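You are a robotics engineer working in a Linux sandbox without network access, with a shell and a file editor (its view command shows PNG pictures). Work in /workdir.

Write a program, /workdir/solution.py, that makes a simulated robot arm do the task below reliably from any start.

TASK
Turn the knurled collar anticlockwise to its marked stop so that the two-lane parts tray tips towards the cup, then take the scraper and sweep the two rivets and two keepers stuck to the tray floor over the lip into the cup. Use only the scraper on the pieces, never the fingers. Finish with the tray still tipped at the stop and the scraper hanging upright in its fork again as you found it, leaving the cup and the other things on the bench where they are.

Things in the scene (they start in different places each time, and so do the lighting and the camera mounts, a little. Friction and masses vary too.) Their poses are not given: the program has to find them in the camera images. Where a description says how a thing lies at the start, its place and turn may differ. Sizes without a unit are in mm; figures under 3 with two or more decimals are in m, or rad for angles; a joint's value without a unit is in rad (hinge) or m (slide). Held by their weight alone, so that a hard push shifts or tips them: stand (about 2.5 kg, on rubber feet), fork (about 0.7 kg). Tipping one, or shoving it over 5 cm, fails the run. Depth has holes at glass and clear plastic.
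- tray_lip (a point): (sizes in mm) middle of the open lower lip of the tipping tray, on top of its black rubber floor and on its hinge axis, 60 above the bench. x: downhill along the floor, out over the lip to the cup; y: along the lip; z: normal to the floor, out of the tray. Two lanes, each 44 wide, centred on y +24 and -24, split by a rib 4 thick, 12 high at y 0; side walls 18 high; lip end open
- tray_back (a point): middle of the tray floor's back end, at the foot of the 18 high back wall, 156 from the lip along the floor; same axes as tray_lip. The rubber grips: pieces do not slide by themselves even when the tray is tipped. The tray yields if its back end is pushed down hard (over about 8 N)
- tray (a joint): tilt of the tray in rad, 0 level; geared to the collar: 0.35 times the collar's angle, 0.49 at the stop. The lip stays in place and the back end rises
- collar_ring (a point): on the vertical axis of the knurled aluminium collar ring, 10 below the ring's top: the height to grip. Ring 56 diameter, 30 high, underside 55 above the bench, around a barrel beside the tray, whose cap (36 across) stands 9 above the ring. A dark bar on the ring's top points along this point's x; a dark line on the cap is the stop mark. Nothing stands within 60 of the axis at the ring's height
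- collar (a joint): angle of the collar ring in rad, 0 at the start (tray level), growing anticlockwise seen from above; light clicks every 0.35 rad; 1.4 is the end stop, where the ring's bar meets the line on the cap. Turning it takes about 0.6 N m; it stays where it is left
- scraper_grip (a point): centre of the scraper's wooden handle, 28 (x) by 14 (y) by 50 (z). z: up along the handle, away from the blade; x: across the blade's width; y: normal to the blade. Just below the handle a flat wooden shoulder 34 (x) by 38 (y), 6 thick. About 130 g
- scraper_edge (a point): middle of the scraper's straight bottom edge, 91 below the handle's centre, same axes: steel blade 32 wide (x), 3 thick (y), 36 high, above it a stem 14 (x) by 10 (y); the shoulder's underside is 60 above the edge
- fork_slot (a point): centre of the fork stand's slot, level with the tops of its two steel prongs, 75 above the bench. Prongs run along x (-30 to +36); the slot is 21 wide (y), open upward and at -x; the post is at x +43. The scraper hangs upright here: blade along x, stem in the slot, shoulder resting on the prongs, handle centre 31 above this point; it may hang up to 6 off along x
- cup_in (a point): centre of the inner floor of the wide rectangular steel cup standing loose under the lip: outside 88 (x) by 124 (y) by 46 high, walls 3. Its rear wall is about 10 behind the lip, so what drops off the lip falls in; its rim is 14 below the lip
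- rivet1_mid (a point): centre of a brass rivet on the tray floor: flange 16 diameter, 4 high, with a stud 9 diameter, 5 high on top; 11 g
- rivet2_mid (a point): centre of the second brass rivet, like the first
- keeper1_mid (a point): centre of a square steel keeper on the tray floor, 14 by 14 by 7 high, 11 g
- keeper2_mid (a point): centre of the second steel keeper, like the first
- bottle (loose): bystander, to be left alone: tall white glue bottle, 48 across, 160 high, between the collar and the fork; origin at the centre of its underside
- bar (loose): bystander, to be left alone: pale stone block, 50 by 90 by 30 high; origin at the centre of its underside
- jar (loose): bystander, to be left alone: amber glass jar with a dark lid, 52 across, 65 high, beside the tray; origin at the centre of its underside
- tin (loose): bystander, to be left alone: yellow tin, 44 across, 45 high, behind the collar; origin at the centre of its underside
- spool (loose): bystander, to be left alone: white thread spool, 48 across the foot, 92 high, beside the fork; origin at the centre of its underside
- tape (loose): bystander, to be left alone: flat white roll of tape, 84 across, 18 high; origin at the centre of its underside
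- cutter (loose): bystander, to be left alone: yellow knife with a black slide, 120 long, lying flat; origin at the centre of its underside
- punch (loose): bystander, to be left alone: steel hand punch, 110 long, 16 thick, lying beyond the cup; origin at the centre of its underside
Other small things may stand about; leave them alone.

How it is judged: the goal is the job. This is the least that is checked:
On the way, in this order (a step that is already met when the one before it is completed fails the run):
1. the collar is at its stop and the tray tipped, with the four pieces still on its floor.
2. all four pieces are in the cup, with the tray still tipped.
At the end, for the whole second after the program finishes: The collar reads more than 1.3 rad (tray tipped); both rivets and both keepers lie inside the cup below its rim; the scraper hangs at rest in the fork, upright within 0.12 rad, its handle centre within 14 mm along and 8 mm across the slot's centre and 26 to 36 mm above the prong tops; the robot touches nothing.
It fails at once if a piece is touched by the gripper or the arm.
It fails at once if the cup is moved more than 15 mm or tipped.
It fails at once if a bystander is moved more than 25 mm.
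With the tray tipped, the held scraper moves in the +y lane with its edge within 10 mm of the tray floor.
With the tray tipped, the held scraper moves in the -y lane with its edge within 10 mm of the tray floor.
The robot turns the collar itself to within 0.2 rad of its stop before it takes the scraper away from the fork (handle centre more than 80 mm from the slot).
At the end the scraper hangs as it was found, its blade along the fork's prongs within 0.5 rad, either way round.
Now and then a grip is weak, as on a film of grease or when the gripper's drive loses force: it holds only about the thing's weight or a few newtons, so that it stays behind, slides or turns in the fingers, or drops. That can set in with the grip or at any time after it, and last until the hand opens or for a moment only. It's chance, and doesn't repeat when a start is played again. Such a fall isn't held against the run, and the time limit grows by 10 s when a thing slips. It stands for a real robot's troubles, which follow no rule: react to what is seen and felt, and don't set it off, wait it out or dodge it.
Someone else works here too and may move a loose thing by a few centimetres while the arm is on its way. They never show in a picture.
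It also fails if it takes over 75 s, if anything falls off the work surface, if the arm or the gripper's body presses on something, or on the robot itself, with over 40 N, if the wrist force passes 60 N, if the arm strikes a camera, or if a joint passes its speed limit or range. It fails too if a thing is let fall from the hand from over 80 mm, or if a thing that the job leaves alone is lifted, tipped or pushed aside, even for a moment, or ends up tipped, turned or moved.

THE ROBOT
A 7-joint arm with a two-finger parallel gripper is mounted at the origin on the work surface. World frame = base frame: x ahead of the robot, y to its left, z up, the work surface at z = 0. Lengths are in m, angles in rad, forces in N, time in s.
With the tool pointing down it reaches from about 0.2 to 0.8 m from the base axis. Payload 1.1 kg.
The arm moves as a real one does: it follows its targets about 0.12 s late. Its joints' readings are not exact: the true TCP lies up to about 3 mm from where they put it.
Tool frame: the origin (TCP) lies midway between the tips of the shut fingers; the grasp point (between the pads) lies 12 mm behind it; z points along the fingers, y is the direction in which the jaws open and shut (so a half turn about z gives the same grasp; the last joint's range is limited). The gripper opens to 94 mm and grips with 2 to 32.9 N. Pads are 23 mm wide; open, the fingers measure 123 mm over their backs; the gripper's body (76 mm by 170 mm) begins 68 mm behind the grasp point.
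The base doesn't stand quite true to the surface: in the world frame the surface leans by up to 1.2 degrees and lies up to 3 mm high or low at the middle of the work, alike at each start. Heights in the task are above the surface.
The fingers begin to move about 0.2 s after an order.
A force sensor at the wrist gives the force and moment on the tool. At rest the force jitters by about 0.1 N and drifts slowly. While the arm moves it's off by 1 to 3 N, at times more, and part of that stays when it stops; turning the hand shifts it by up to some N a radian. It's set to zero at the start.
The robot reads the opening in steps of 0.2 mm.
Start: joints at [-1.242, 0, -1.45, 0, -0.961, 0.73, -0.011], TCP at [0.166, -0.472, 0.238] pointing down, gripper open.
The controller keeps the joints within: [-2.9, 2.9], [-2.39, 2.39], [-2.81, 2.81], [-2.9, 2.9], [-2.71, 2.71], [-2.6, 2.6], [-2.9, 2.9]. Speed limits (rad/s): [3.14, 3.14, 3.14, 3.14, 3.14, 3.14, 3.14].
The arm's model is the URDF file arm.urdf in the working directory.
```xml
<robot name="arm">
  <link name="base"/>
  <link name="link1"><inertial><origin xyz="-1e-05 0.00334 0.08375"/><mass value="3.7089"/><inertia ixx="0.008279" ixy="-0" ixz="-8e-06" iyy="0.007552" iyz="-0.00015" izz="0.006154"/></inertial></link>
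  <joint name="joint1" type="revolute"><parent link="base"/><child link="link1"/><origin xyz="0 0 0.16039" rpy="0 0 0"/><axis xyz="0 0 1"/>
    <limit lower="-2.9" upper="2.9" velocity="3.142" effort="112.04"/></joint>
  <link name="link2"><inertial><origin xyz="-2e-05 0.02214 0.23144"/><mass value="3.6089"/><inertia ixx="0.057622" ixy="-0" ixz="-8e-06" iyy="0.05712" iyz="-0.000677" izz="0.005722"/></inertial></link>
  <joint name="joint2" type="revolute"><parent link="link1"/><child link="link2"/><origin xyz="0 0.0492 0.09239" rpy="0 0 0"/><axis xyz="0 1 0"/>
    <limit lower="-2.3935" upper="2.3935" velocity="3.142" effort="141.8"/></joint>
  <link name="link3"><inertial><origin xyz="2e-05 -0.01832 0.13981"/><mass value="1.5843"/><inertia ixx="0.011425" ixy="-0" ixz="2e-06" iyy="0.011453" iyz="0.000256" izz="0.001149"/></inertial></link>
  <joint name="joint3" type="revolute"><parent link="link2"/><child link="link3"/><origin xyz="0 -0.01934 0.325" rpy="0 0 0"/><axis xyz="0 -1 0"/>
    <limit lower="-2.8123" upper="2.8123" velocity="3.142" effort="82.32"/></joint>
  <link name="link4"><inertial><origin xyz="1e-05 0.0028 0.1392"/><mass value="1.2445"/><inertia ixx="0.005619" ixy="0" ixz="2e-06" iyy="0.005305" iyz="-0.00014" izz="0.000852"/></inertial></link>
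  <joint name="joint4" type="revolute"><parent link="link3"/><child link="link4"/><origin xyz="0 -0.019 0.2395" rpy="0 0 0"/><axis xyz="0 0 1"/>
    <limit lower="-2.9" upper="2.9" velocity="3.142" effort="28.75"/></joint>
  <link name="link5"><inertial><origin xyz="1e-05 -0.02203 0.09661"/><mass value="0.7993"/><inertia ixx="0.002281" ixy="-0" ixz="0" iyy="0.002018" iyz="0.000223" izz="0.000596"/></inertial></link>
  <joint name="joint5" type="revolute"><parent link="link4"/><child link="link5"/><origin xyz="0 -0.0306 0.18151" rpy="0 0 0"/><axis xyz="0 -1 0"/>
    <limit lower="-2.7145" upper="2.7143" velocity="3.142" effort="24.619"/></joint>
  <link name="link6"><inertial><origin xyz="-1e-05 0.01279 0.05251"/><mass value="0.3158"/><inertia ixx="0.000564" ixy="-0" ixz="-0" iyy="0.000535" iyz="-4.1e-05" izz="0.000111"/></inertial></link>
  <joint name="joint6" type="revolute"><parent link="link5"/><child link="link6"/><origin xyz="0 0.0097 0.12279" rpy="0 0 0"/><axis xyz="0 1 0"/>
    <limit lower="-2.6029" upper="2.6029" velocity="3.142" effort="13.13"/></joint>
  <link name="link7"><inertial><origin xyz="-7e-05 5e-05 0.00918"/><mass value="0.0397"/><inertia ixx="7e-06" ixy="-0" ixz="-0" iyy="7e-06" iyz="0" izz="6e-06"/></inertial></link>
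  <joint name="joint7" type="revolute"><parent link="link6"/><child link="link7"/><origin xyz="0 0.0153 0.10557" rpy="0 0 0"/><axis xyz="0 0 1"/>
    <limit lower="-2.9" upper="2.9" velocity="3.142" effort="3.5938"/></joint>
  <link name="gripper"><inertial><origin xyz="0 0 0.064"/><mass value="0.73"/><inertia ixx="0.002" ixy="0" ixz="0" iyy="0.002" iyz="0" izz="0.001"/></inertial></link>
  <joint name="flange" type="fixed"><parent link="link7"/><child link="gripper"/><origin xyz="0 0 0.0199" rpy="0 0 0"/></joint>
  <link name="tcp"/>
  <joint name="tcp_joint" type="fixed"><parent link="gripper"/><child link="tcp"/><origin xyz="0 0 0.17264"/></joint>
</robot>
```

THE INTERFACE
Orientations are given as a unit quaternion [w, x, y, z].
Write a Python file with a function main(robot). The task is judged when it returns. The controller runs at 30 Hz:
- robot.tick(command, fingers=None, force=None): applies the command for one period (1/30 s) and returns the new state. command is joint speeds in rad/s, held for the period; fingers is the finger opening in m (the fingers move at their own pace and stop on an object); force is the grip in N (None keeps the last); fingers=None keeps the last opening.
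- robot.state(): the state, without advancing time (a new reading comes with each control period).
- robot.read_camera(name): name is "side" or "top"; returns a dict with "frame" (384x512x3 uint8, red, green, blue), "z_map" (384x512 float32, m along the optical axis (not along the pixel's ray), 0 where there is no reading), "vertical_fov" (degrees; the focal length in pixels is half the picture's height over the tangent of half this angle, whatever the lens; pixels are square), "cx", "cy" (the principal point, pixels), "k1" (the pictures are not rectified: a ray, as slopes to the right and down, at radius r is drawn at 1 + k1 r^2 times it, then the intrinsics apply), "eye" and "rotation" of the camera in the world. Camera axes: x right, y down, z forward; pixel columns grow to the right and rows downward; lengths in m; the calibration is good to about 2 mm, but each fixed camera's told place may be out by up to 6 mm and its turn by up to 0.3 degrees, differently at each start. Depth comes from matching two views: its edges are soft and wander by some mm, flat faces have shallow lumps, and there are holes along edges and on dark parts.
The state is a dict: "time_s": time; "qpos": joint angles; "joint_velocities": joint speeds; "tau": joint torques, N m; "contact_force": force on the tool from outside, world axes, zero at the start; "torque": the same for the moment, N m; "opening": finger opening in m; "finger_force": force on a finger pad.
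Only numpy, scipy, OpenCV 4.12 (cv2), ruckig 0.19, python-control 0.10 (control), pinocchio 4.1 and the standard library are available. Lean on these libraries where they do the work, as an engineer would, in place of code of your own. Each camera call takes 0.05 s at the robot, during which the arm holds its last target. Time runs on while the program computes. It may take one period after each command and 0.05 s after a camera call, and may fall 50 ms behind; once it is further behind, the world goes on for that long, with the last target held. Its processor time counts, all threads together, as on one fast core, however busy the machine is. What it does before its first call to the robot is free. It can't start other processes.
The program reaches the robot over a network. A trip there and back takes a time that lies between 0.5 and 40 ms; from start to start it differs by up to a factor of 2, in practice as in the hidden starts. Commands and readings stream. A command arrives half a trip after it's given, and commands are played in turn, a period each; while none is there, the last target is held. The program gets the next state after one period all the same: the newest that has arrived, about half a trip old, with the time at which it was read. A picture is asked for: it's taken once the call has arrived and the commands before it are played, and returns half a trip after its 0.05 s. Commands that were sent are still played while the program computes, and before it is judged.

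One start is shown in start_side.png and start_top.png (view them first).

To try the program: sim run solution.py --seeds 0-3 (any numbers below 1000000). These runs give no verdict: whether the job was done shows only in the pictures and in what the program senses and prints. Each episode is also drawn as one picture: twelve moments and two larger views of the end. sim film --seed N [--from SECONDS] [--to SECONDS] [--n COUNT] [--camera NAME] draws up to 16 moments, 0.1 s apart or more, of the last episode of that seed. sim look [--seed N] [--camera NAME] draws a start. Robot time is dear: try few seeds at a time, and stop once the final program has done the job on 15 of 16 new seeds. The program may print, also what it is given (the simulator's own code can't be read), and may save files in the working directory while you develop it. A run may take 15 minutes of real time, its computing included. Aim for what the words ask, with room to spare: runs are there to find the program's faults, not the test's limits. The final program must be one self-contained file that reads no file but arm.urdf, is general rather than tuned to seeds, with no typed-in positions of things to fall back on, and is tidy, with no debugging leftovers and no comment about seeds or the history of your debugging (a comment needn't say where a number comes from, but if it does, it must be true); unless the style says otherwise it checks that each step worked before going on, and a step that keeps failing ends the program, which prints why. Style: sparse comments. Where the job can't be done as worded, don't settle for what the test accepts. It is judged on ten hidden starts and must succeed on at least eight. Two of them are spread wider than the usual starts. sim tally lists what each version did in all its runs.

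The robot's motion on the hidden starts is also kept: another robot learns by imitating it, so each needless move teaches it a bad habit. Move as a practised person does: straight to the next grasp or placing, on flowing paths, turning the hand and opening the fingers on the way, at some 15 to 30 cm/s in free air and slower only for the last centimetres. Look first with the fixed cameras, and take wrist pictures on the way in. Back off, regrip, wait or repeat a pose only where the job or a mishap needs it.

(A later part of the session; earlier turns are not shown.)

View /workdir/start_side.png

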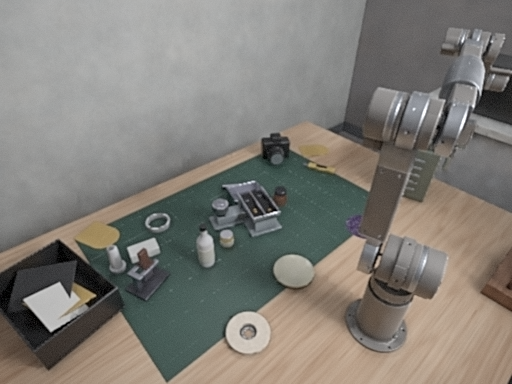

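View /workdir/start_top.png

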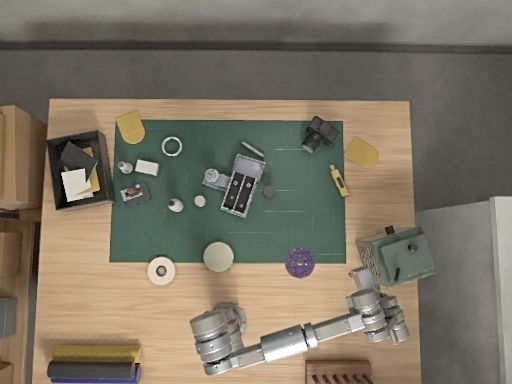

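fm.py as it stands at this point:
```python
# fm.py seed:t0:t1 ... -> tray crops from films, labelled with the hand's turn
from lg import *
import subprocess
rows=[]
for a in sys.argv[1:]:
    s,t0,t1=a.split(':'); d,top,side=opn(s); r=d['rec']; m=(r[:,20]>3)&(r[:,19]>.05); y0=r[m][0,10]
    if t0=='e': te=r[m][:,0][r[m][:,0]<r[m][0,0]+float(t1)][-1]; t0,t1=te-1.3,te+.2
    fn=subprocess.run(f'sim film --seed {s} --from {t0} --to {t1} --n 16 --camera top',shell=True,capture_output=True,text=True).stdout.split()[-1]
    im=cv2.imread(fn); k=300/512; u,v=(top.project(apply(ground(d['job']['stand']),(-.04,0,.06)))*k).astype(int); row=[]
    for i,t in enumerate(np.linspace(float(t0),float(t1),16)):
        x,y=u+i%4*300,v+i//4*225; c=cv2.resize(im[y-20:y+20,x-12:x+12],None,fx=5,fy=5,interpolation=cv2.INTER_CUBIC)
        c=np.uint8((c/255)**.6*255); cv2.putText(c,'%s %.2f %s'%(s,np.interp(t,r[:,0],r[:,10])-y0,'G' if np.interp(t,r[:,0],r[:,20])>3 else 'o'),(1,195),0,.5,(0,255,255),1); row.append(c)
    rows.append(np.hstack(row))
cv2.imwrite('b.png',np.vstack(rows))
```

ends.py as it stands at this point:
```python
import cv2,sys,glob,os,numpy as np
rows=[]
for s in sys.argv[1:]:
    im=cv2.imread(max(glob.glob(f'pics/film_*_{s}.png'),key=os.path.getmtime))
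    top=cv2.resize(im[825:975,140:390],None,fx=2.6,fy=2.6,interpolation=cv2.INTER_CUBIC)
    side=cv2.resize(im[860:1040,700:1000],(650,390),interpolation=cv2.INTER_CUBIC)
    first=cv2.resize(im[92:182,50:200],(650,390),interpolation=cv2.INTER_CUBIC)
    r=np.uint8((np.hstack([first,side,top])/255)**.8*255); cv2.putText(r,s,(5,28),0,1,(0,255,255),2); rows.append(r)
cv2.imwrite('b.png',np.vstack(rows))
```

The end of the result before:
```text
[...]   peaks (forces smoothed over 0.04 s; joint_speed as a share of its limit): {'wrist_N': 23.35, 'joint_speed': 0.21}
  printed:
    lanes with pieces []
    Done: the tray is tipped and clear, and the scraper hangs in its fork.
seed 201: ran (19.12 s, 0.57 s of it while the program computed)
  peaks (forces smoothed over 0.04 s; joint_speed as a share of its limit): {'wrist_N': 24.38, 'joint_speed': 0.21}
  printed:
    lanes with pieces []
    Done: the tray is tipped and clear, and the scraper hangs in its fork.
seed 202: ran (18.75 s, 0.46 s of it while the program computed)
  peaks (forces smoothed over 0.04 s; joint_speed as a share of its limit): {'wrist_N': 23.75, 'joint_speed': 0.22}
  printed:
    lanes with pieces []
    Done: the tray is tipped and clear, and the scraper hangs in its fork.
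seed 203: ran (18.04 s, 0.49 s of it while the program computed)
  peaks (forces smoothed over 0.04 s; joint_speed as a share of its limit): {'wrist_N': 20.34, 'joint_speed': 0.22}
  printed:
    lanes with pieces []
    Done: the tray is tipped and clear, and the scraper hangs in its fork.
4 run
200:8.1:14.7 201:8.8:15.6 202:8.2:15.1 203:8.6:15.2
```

```bash
cd /workdir && python fm.py 200:8.1:14.7 201:8.8:15.6 202:8.2:15.1 203:8.6:15.2
```

View /workdir/b.png

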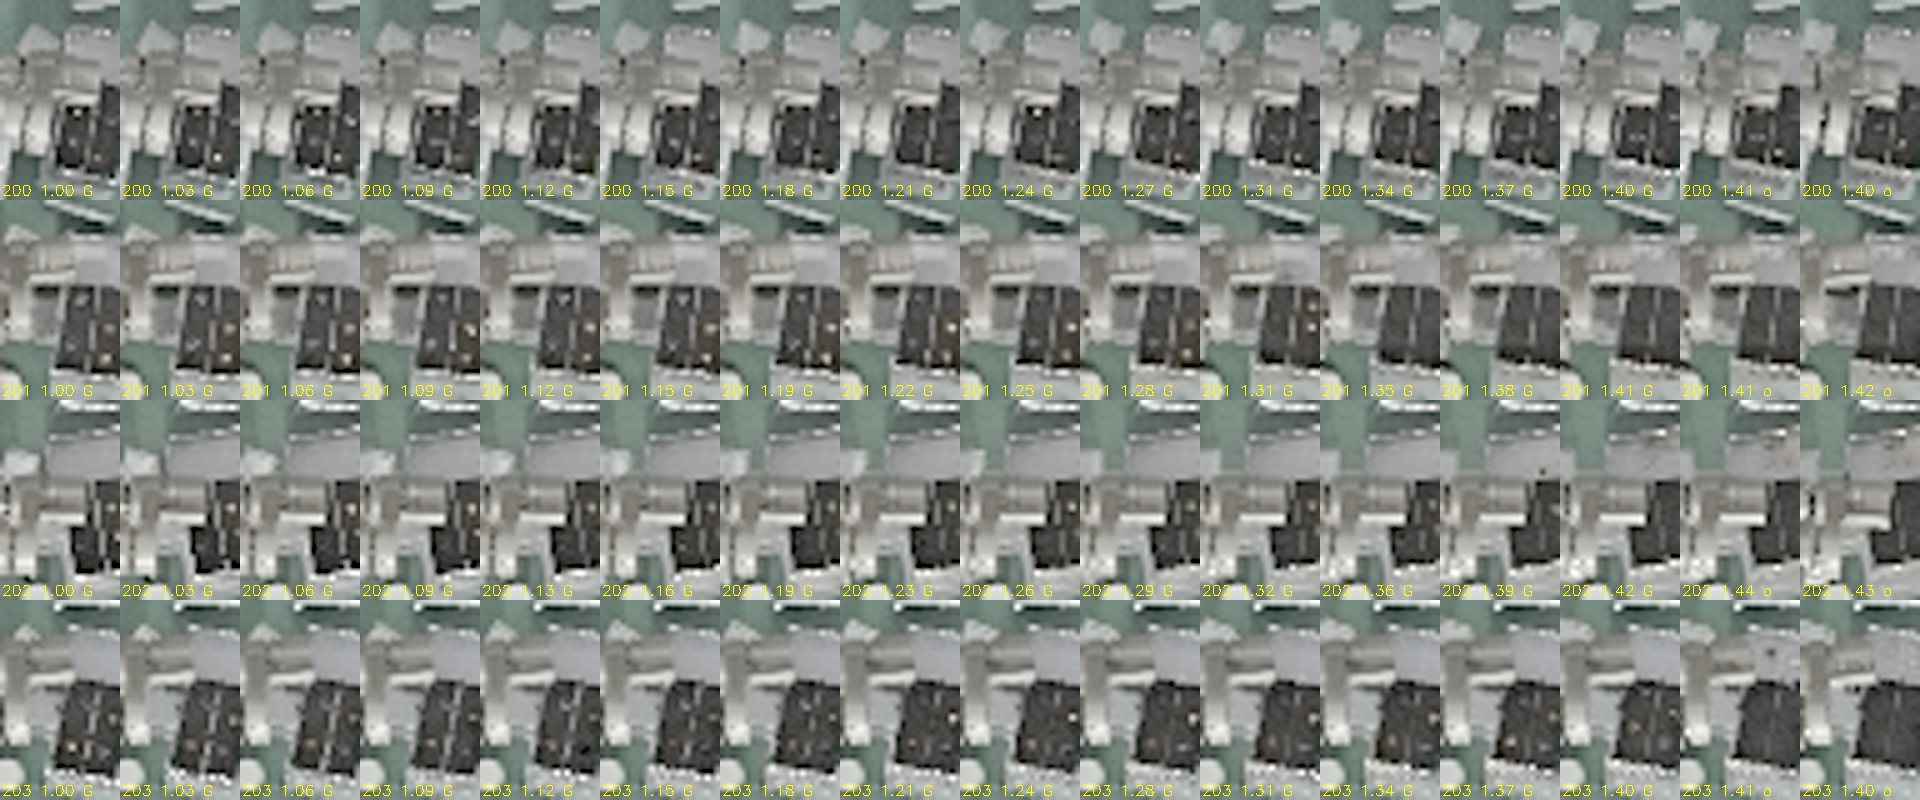

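```bash
cd /workdir && cat core.py armx.py job.py | cmp - solution.py && sim run solution.py --seeds 204-207 | grep -v drawn; python ends.py 204 205 206 207
```

View /workdir/b.png

```text
seed 204: ran (26.52 s, 0.5 s of it while the program computed)
  peaks (forces smoothed over 0.04 s; joint_speed as a share of its limit): {'wrist_N': 25.51, 'joint_speed': 0.45}
  printed:
    Done: the tray is tipped and clear, and the scraper hangs in its fork.
seed 205: ran (27.52 s, 0.54 s of it while the program computed)
  peaks (forces smoothed over 0.04 s; joint_speed as a share of its limit): {'wrist_N': 23.48, 'joint_speed': 0.45}
  printed:
    Done: the tray is tipped and clear, and the scraper hangs in its fork.
seed 206: ran (29.24 s, 0.57 s of it while the program computed)
  peaks (forces smoothed over 0.04 s; joint_speed as a share of its limit): {'wrist_N': 22.97, 'joint_speed': 0.46}
  printed:
    Done: the tray is tipped and clear, and the scraper hangs in its fork.
seed 207: ran (27.66 s, 0.49 s of it while the program computed)
  peaks (forces smoothed over 0.04 s; joint_speed as a share of its limit): {'wrist_N': 23.05, 'joint_speed': 0.45}
  printed:
    Done: the tray is tipped and clear, and the scraper hangs in its fork.
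4 run
```

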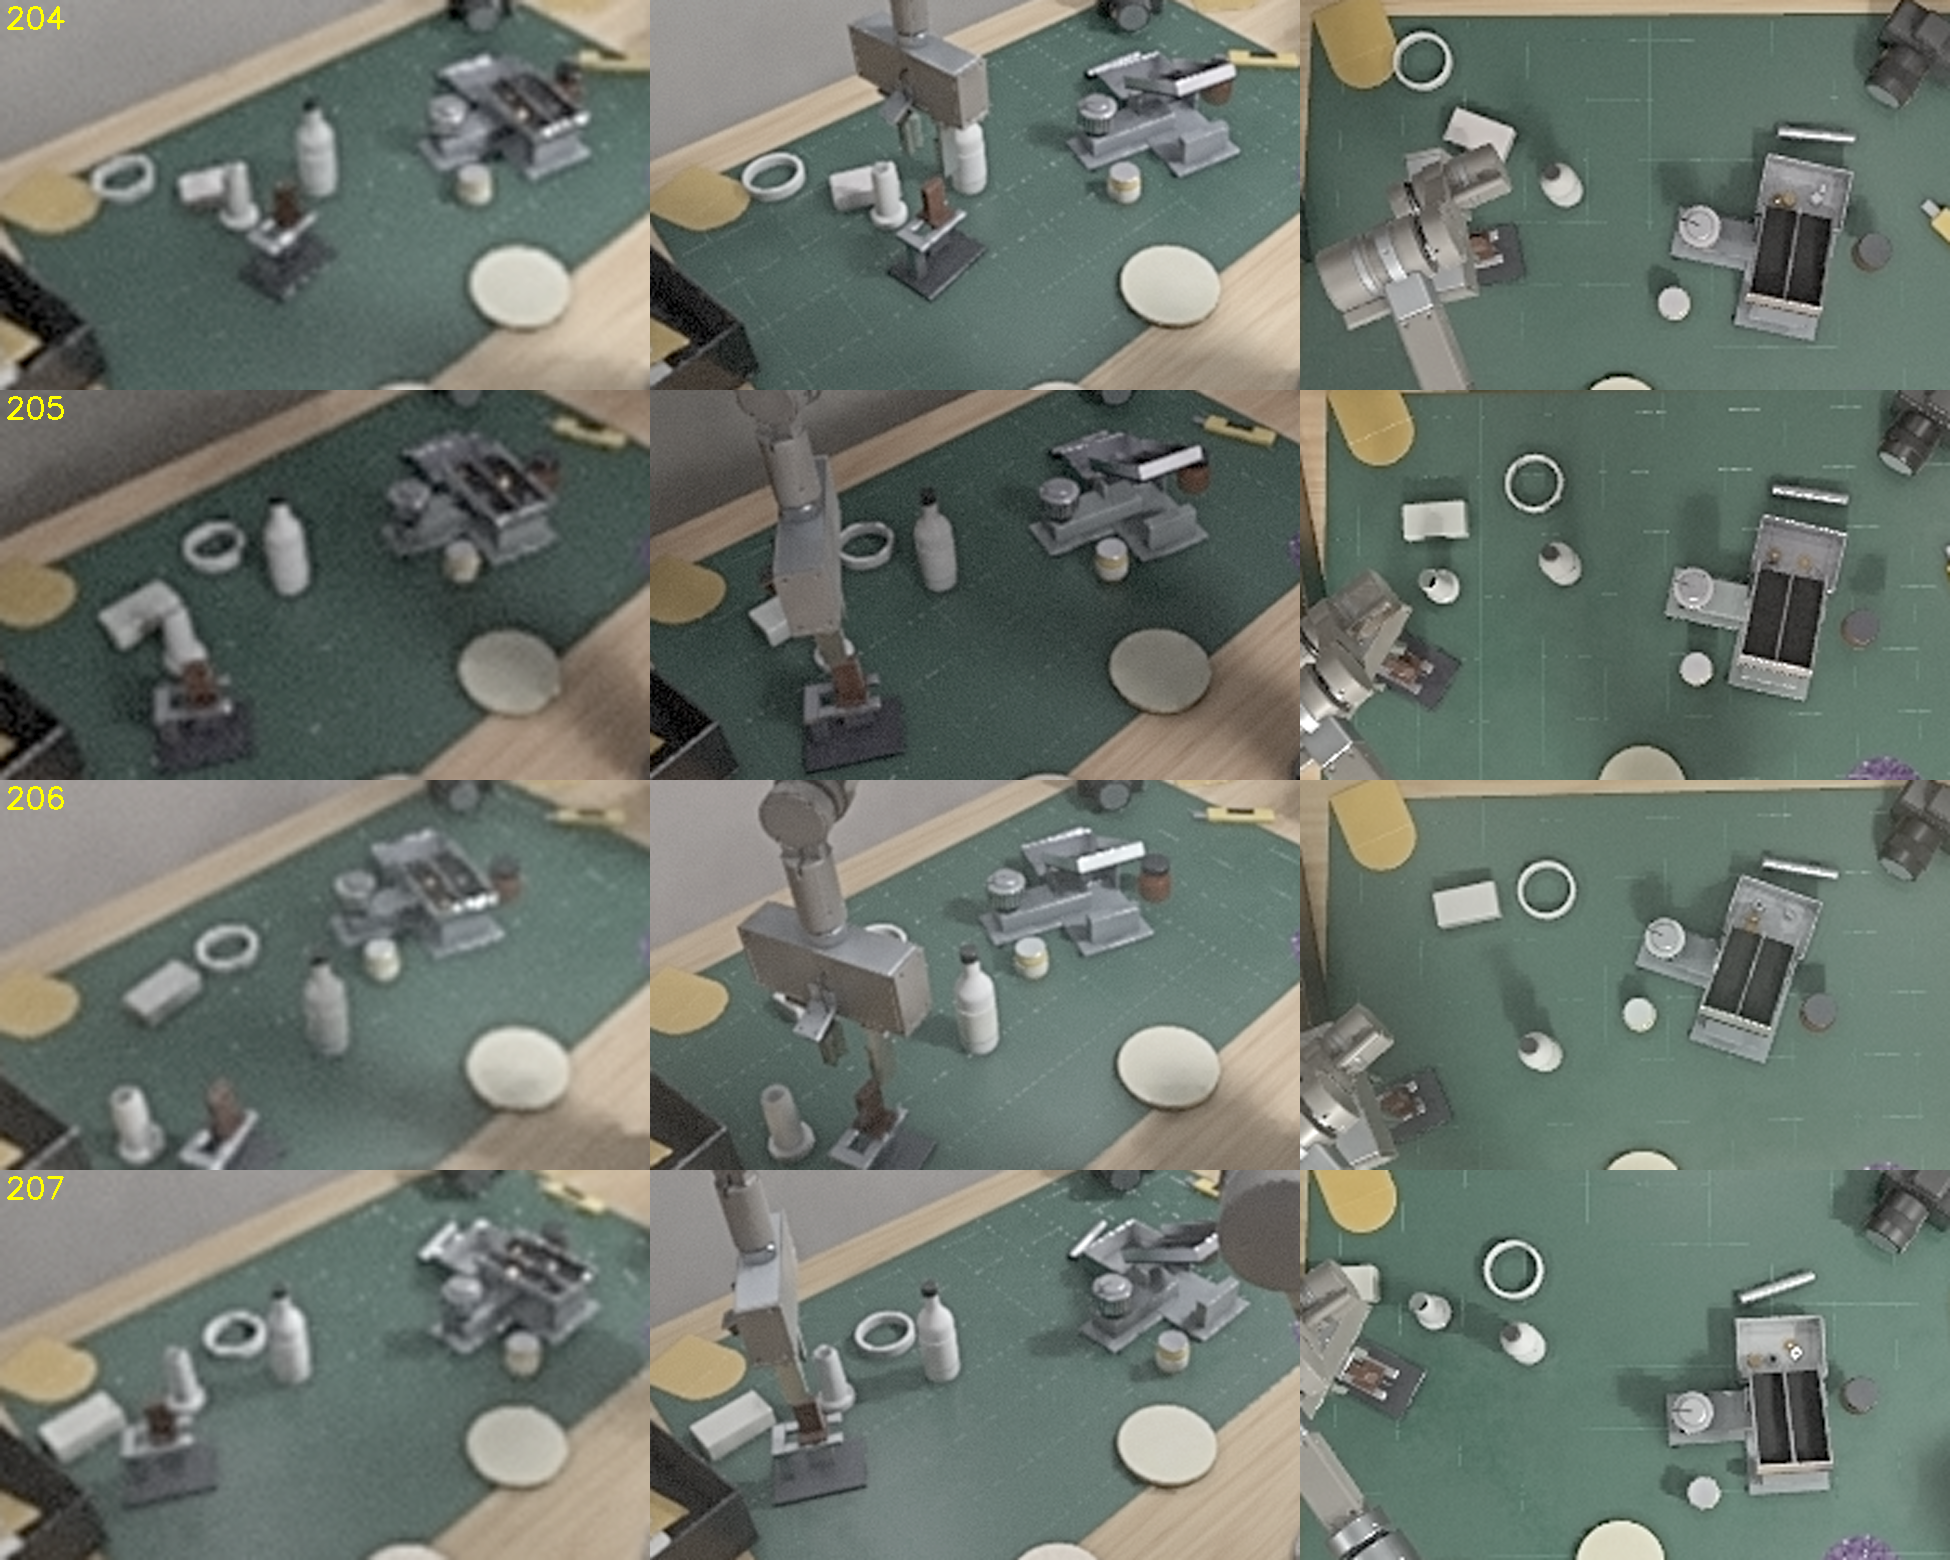

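```bash
cd /workdir && sim run solution.py --seeds 208-211 | grep -v drawn; python ends.py 208 209 210 211
```

View /workdir/b.png

```text
seed 208: ran (27.84 s, 0.53 s of it while the program computed)
  peaks (forces smoothed over 0.04 s; joint_speed as a share of its limit): {'wrist_N': 26.38, 'joint_speed': 0.45}
  printed:
    The pieces have slid off the tray by themselves; sweeping both lanes all the same.
    Done: the tray is tipped and clear, and the scraper hangs in its fork.
seed 209: ran (28.37 s, 0.46 s of it while the program computed)
  peaks (forces smoothed over 0.04 s; joint_speed as a share of its limit): {'wrist_N': 23.91, 'joint_speed': 0.45}
  printed:
    The pieces have slid off the tray by themselves; sweeping both lanes all the same.
    The grip is weak; taking a fresh one.
    The scraper has moved in the fingers.
    Done: the tray is tipped and clear, and the scraper hangs in its fork.
seed 210: ran (26.35 s, 0.56 s of it while the program computed)
  peaks (forces smoothed over 0.04 s; joint_speed as a share of its limit): {'wrist_N': 25.46, 'joint_speed': 0.46}
  printed:
    Done: the tray is tipped and clear, and the scraper hangs in its fork.
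seed 211: ran (26.56 s, 0.5 s of it while the program computed)
  peaks (forces smoothed over 0.04 s; joint_speed as a share of its limit): {'wrist_N': 23.44, 'joint_speed': 0.45}
  printed:
    Done: the tray is tipped and clear, and the scraper hangs in its fork.
4 run
```

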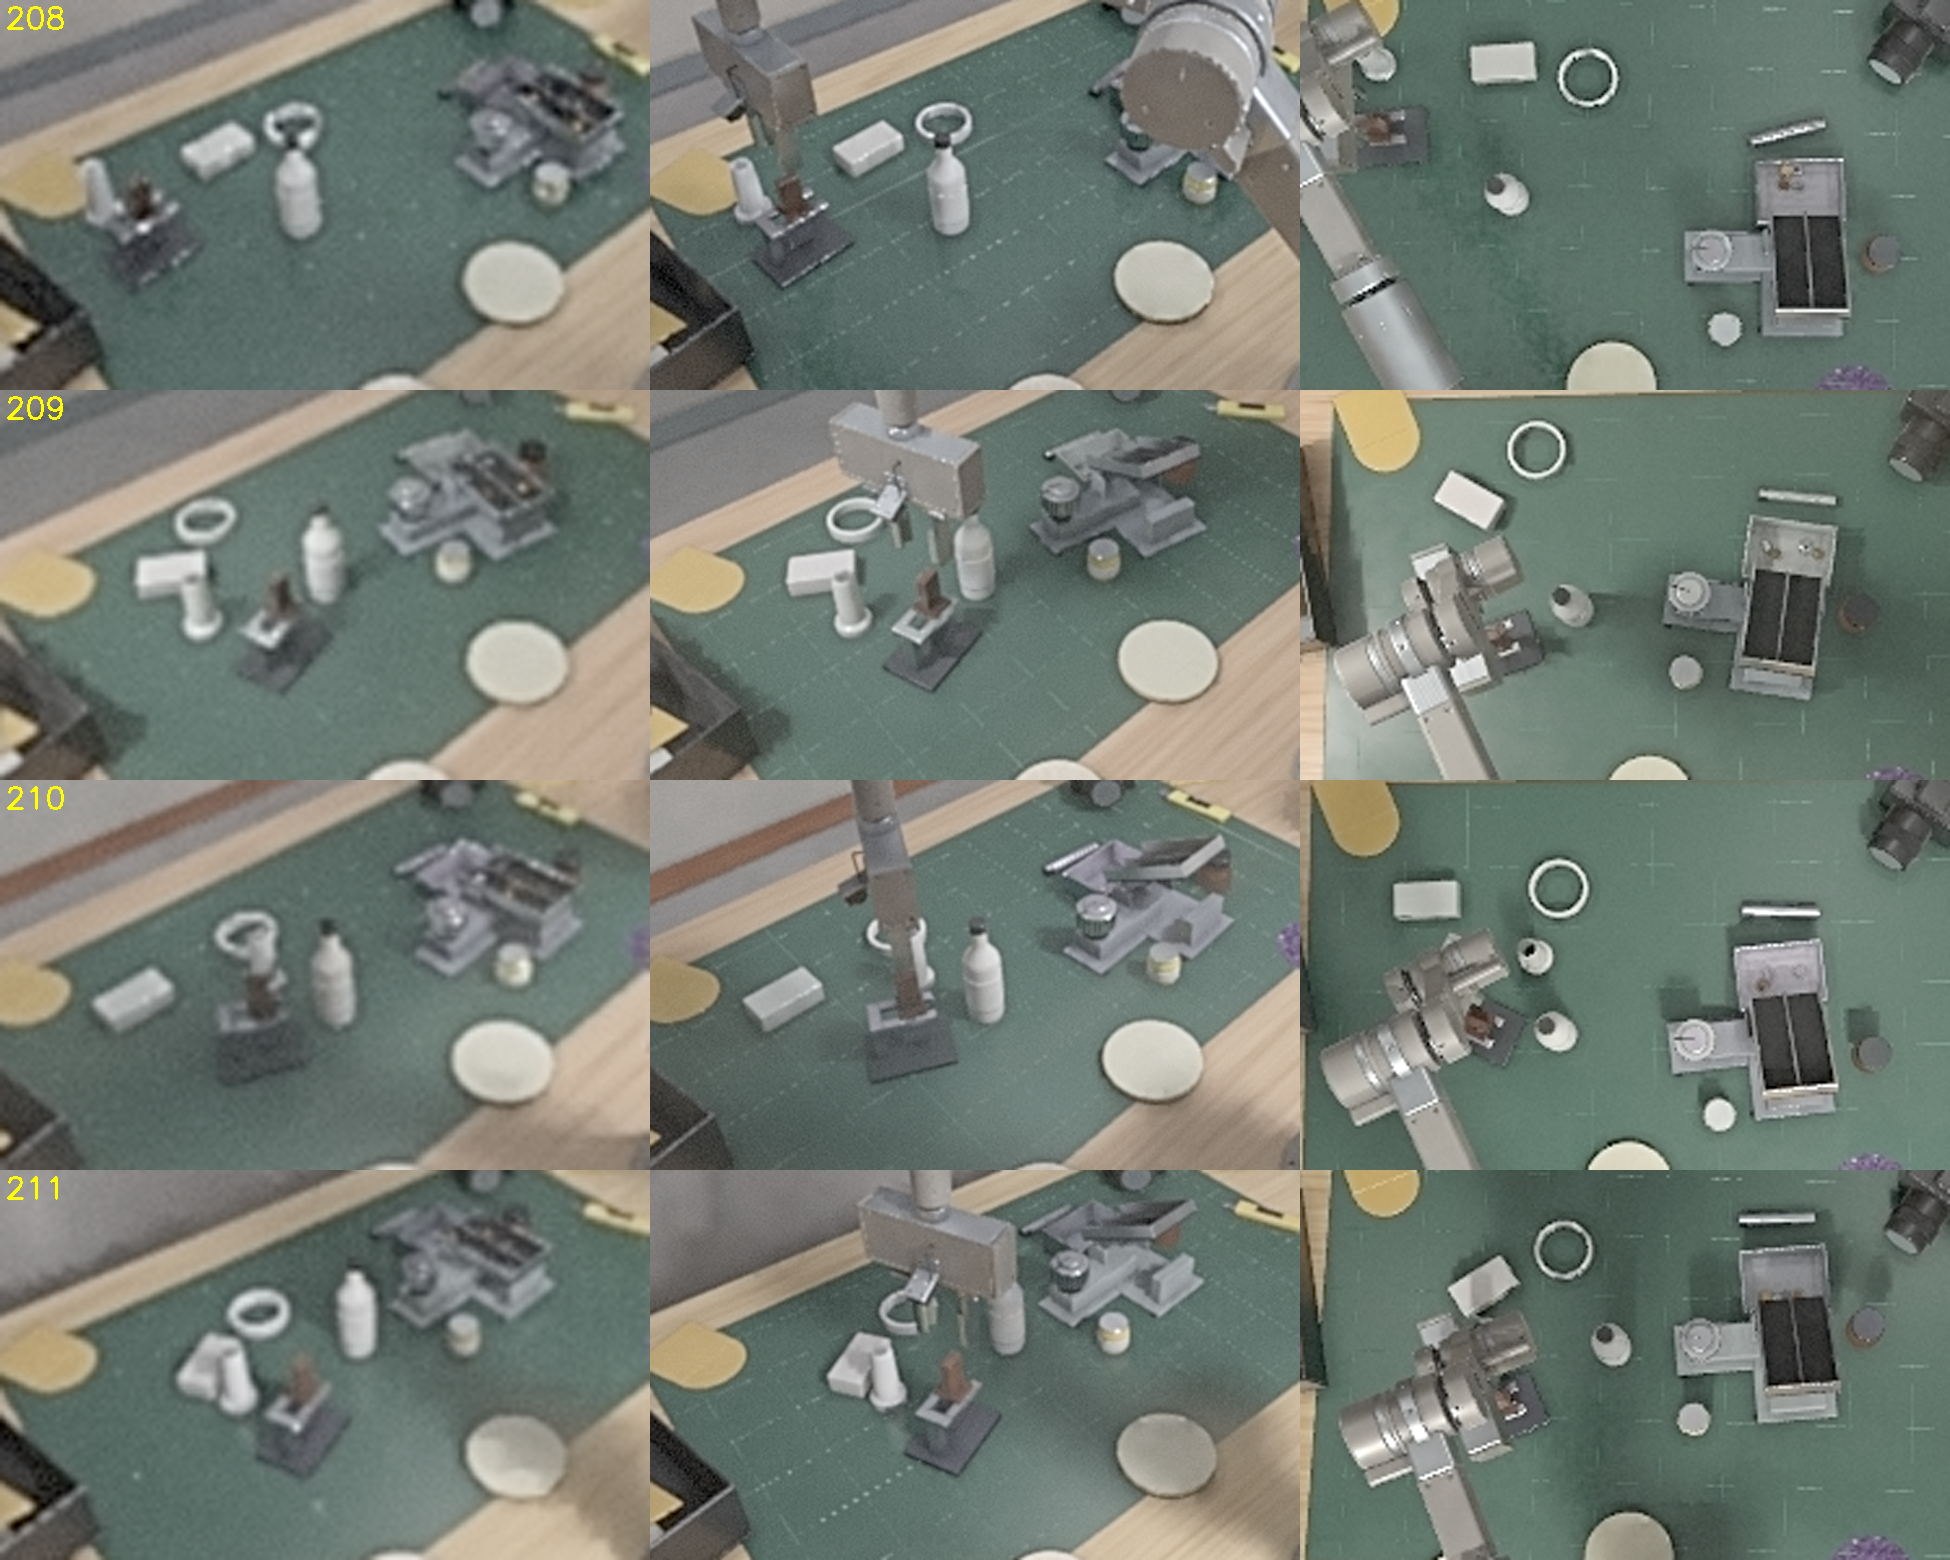

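```bash
cd /workdir && sim run solution.py --seeds 212-215 | grep -v drawn; python ends.py 212 213 214 215
```

View /workdir/b.png

```text
seed 212: ran (26.4 s, 0.48 s of it while the program computed)
  peaks (forces smoothed over 0.04 s; joint_speed as a share of its limit): {'wrist_N': 27.26, 'joint_speed': 0.45}
  printed:
    Done: the tray is tipped and clear, and the scraper hangs in its fork.
seed 213: ran (26.67 s, 0.53 s of it while the program computed)
  peaks (forces smoothed over 0.04 s; joint_speed as a share of its limit): {'wrist_N': 23.81, 'joint_speed': 0.45}
  printed:
    The pieces have slid off the tray by themselves; sweeping both lanes all the same.
    Done: the tray is tipped and clear, and the scraper hangs in its fork.
seed 214: ran (26.75 s, 0.53 s of it while the program computed)
  peaks (forces smoothed over 0.04 s; joint_speed as a share of its limit): {'wrist_N': 24.15, 'joint_speed': 0.45}
  printed:
    Done: the tray is tipped and clear, and the scraper hangs in its fork.
seed 215: ran (27.63 s, 0.54 s of it while the program computed)
  peaks (forces smoothed over 0.04 s; joint_speed as a share of its limit): {'wrist_N': 21.25, 'joint_speed': 0.45}
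  printed:
    Done: the tray is tipped and clear, and the scraper hangs in its fork.
4 run
```

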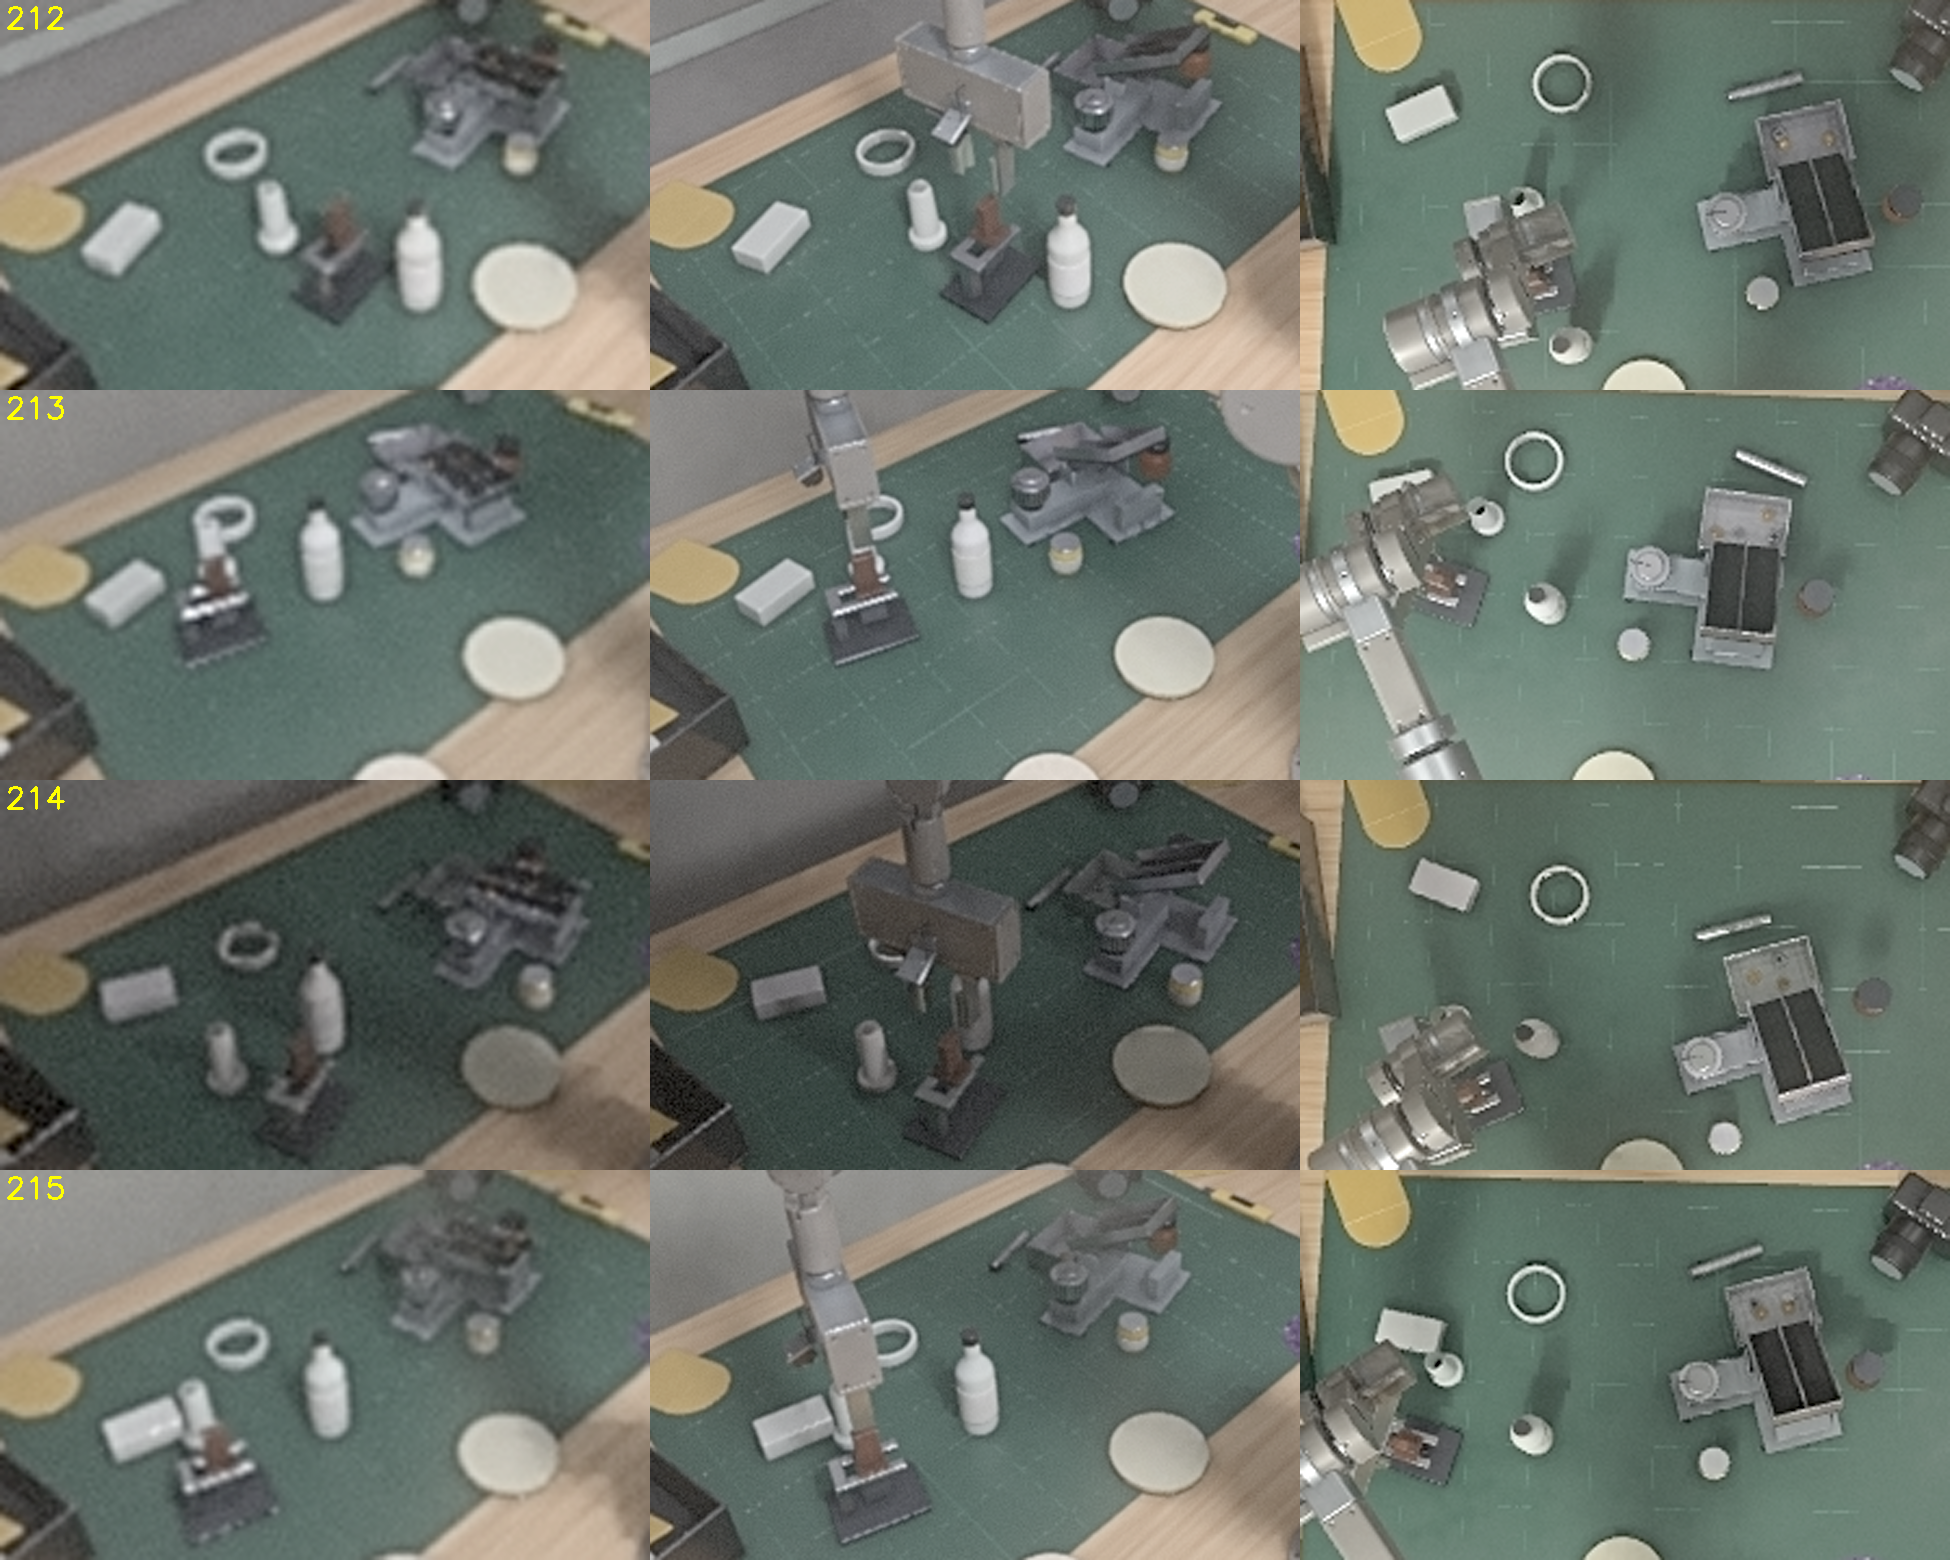

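```bash
cd /workdir && sim tally | tail -15; grep -n '#' solution.py; grep -n -i -E 'seed|debug|open\(|pickle' solution.py; awk 'length>120' solution.py | wc -l; wc -l solution.py; python - <<'E'
import ast,re
s=open('solution.py').read(); t=ast.parse(s)
names={n.name for n in ast.walk(t) if isinstance(n,(ast.FunctionDef,ast.ClassDef))}|{n.id for n in ast.walk(t) if isinstance(n,ast.Name)}|{n.attr for n in ast.walk(t) if isinstance(n,ast.Attribute) and isinstance(n.ctx,ast.Store)}|{a.asname or a.name for n in ast.walk(t) if isinstance(n,(ast.Import,ast.ImportFrom)) for a in n.names}
print('used once:',[n for n in names if len(re.findall(r'\b'+n+r'\b',s))==1])
E
```

```text
versions 1-20: 80 runs
version 21, exp.py: 1 runs, on seeds 14; peak wrist force 22 N, highest fall 32 mm, largest shift of a thing to be left alone 0 mm
version 22, exp.py: 1 runs, on seeds 16; peak wrist force 20 N, highest fall 35 mm, largest shift of a thing to be left alone 0 mm
version 23, exp.py: 1 runs, on seeds 19; peak wrist force 23 N, highest fall 28 mm, largest shift of a thing to be left alone 0 mm
version 24, exp.py: 1 runs, on seeds 20; peak wrist force 20 N, highest fall 37 mm, largest shift of a thing to be left alone 0 mm
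version 25, exp.py: 1 runs, on seeds 28; peak wrist force 23 N, highest fall 35 mm, largest shift of a thing to be left alone 0 mm
version 26, exp.py: 1 runs, on seeds 29; peak wrist force 17 N, highest fall 35 mm, largest shift of a thing to be left alone 0 mm
version 27, exp.py: 1 runs, on seeds 30; peak wrist force 19 N, highest fall 32 mm, largest shift of a thing to be left alone 0 mm
version 28, solution.py: 4 runs, on seeds 100-103; peak wrist force 27 N, highest fall 35 mm, largest shift of a thing to be left alone 0 mm
version 29, exp.py: 4 runs, on seeds 100-103; peak wrist force 28 N, highest fall 39 mm, largest shift of a thing to be left alone 0 mm
version 30, exp.py: 4 runs, on seeds 28,30,100,102; peak wrist force 29 N, highest fall 37 mm, largest shift of a thing to be left alone 0 mm
version 31, solution.py as it stands: 16 runs, on seeds 200-215; peak wrist force 27 N, highest fall 37 mm, largest shift of a thing to be left alone 0 mm
version 32, exp.py: 4 runs, on seeds 200-203; peak wrist force 24 N, highest fall 34 mm, largest shift of a thing to be left alone 0 mm
30:COLLAR_AT = np.array([-50, 130, 75]) * MM  # from the bench below the lip
72:# Shapes: lists of (prism vertices, material), in drawing order; sizes in mm.
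104:# The scraper's frame here has x normal to the blade, as the hand's has when holding it.
258:    BLUR = (0.6, 1.0)  # pixels: brightness, colour
466:        # The joints stick when they reverse; lead them by what they trail behind their usual lag.
607:        for spin, pitch in ((0, 1.3), (np.pi / 2, 1.55)):  # flat, or on its edge
729:    # Getting about
787:    # The collar
825:            # Shut jaws fix the collar's axis in their own direction; over the turn that locates it.
842:            # The stand slides easily: give way to side loads, and steady it by leaning on it.
853:        # Brisk until the last hundredths, since on slick rubber the pieces creep once the tray is steep.
874:    # The fork
985:            # On a prong, the edge stops it 60 mm high and the stem 24 mm; a slip in the fingers also does.
995:    # A scraper that has fallen
1018:        self.hang(0.008)  # by touch alone: the slanted arm blocks the side camera
1048:    # The tray
1073:        # The floor is felt for in the first lane, so begin where there is room behind the pieces.
1082:                        arm.wait(0.25)  # the arm's braking would be felt as a touch
1125:                if (arm.force - free) @ tray[:3, 2] > 8:  # enough to make the tray yield
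1128:            if height - floor > 0.015:  # a wall
1130:            elif height - floor > 0.0095:  # the rib
1132:            else:  # a piece
0
1169 solution.py
used once: ['slice', 'tuple', 'enumerate', 'dict', 'main', 'map']
```

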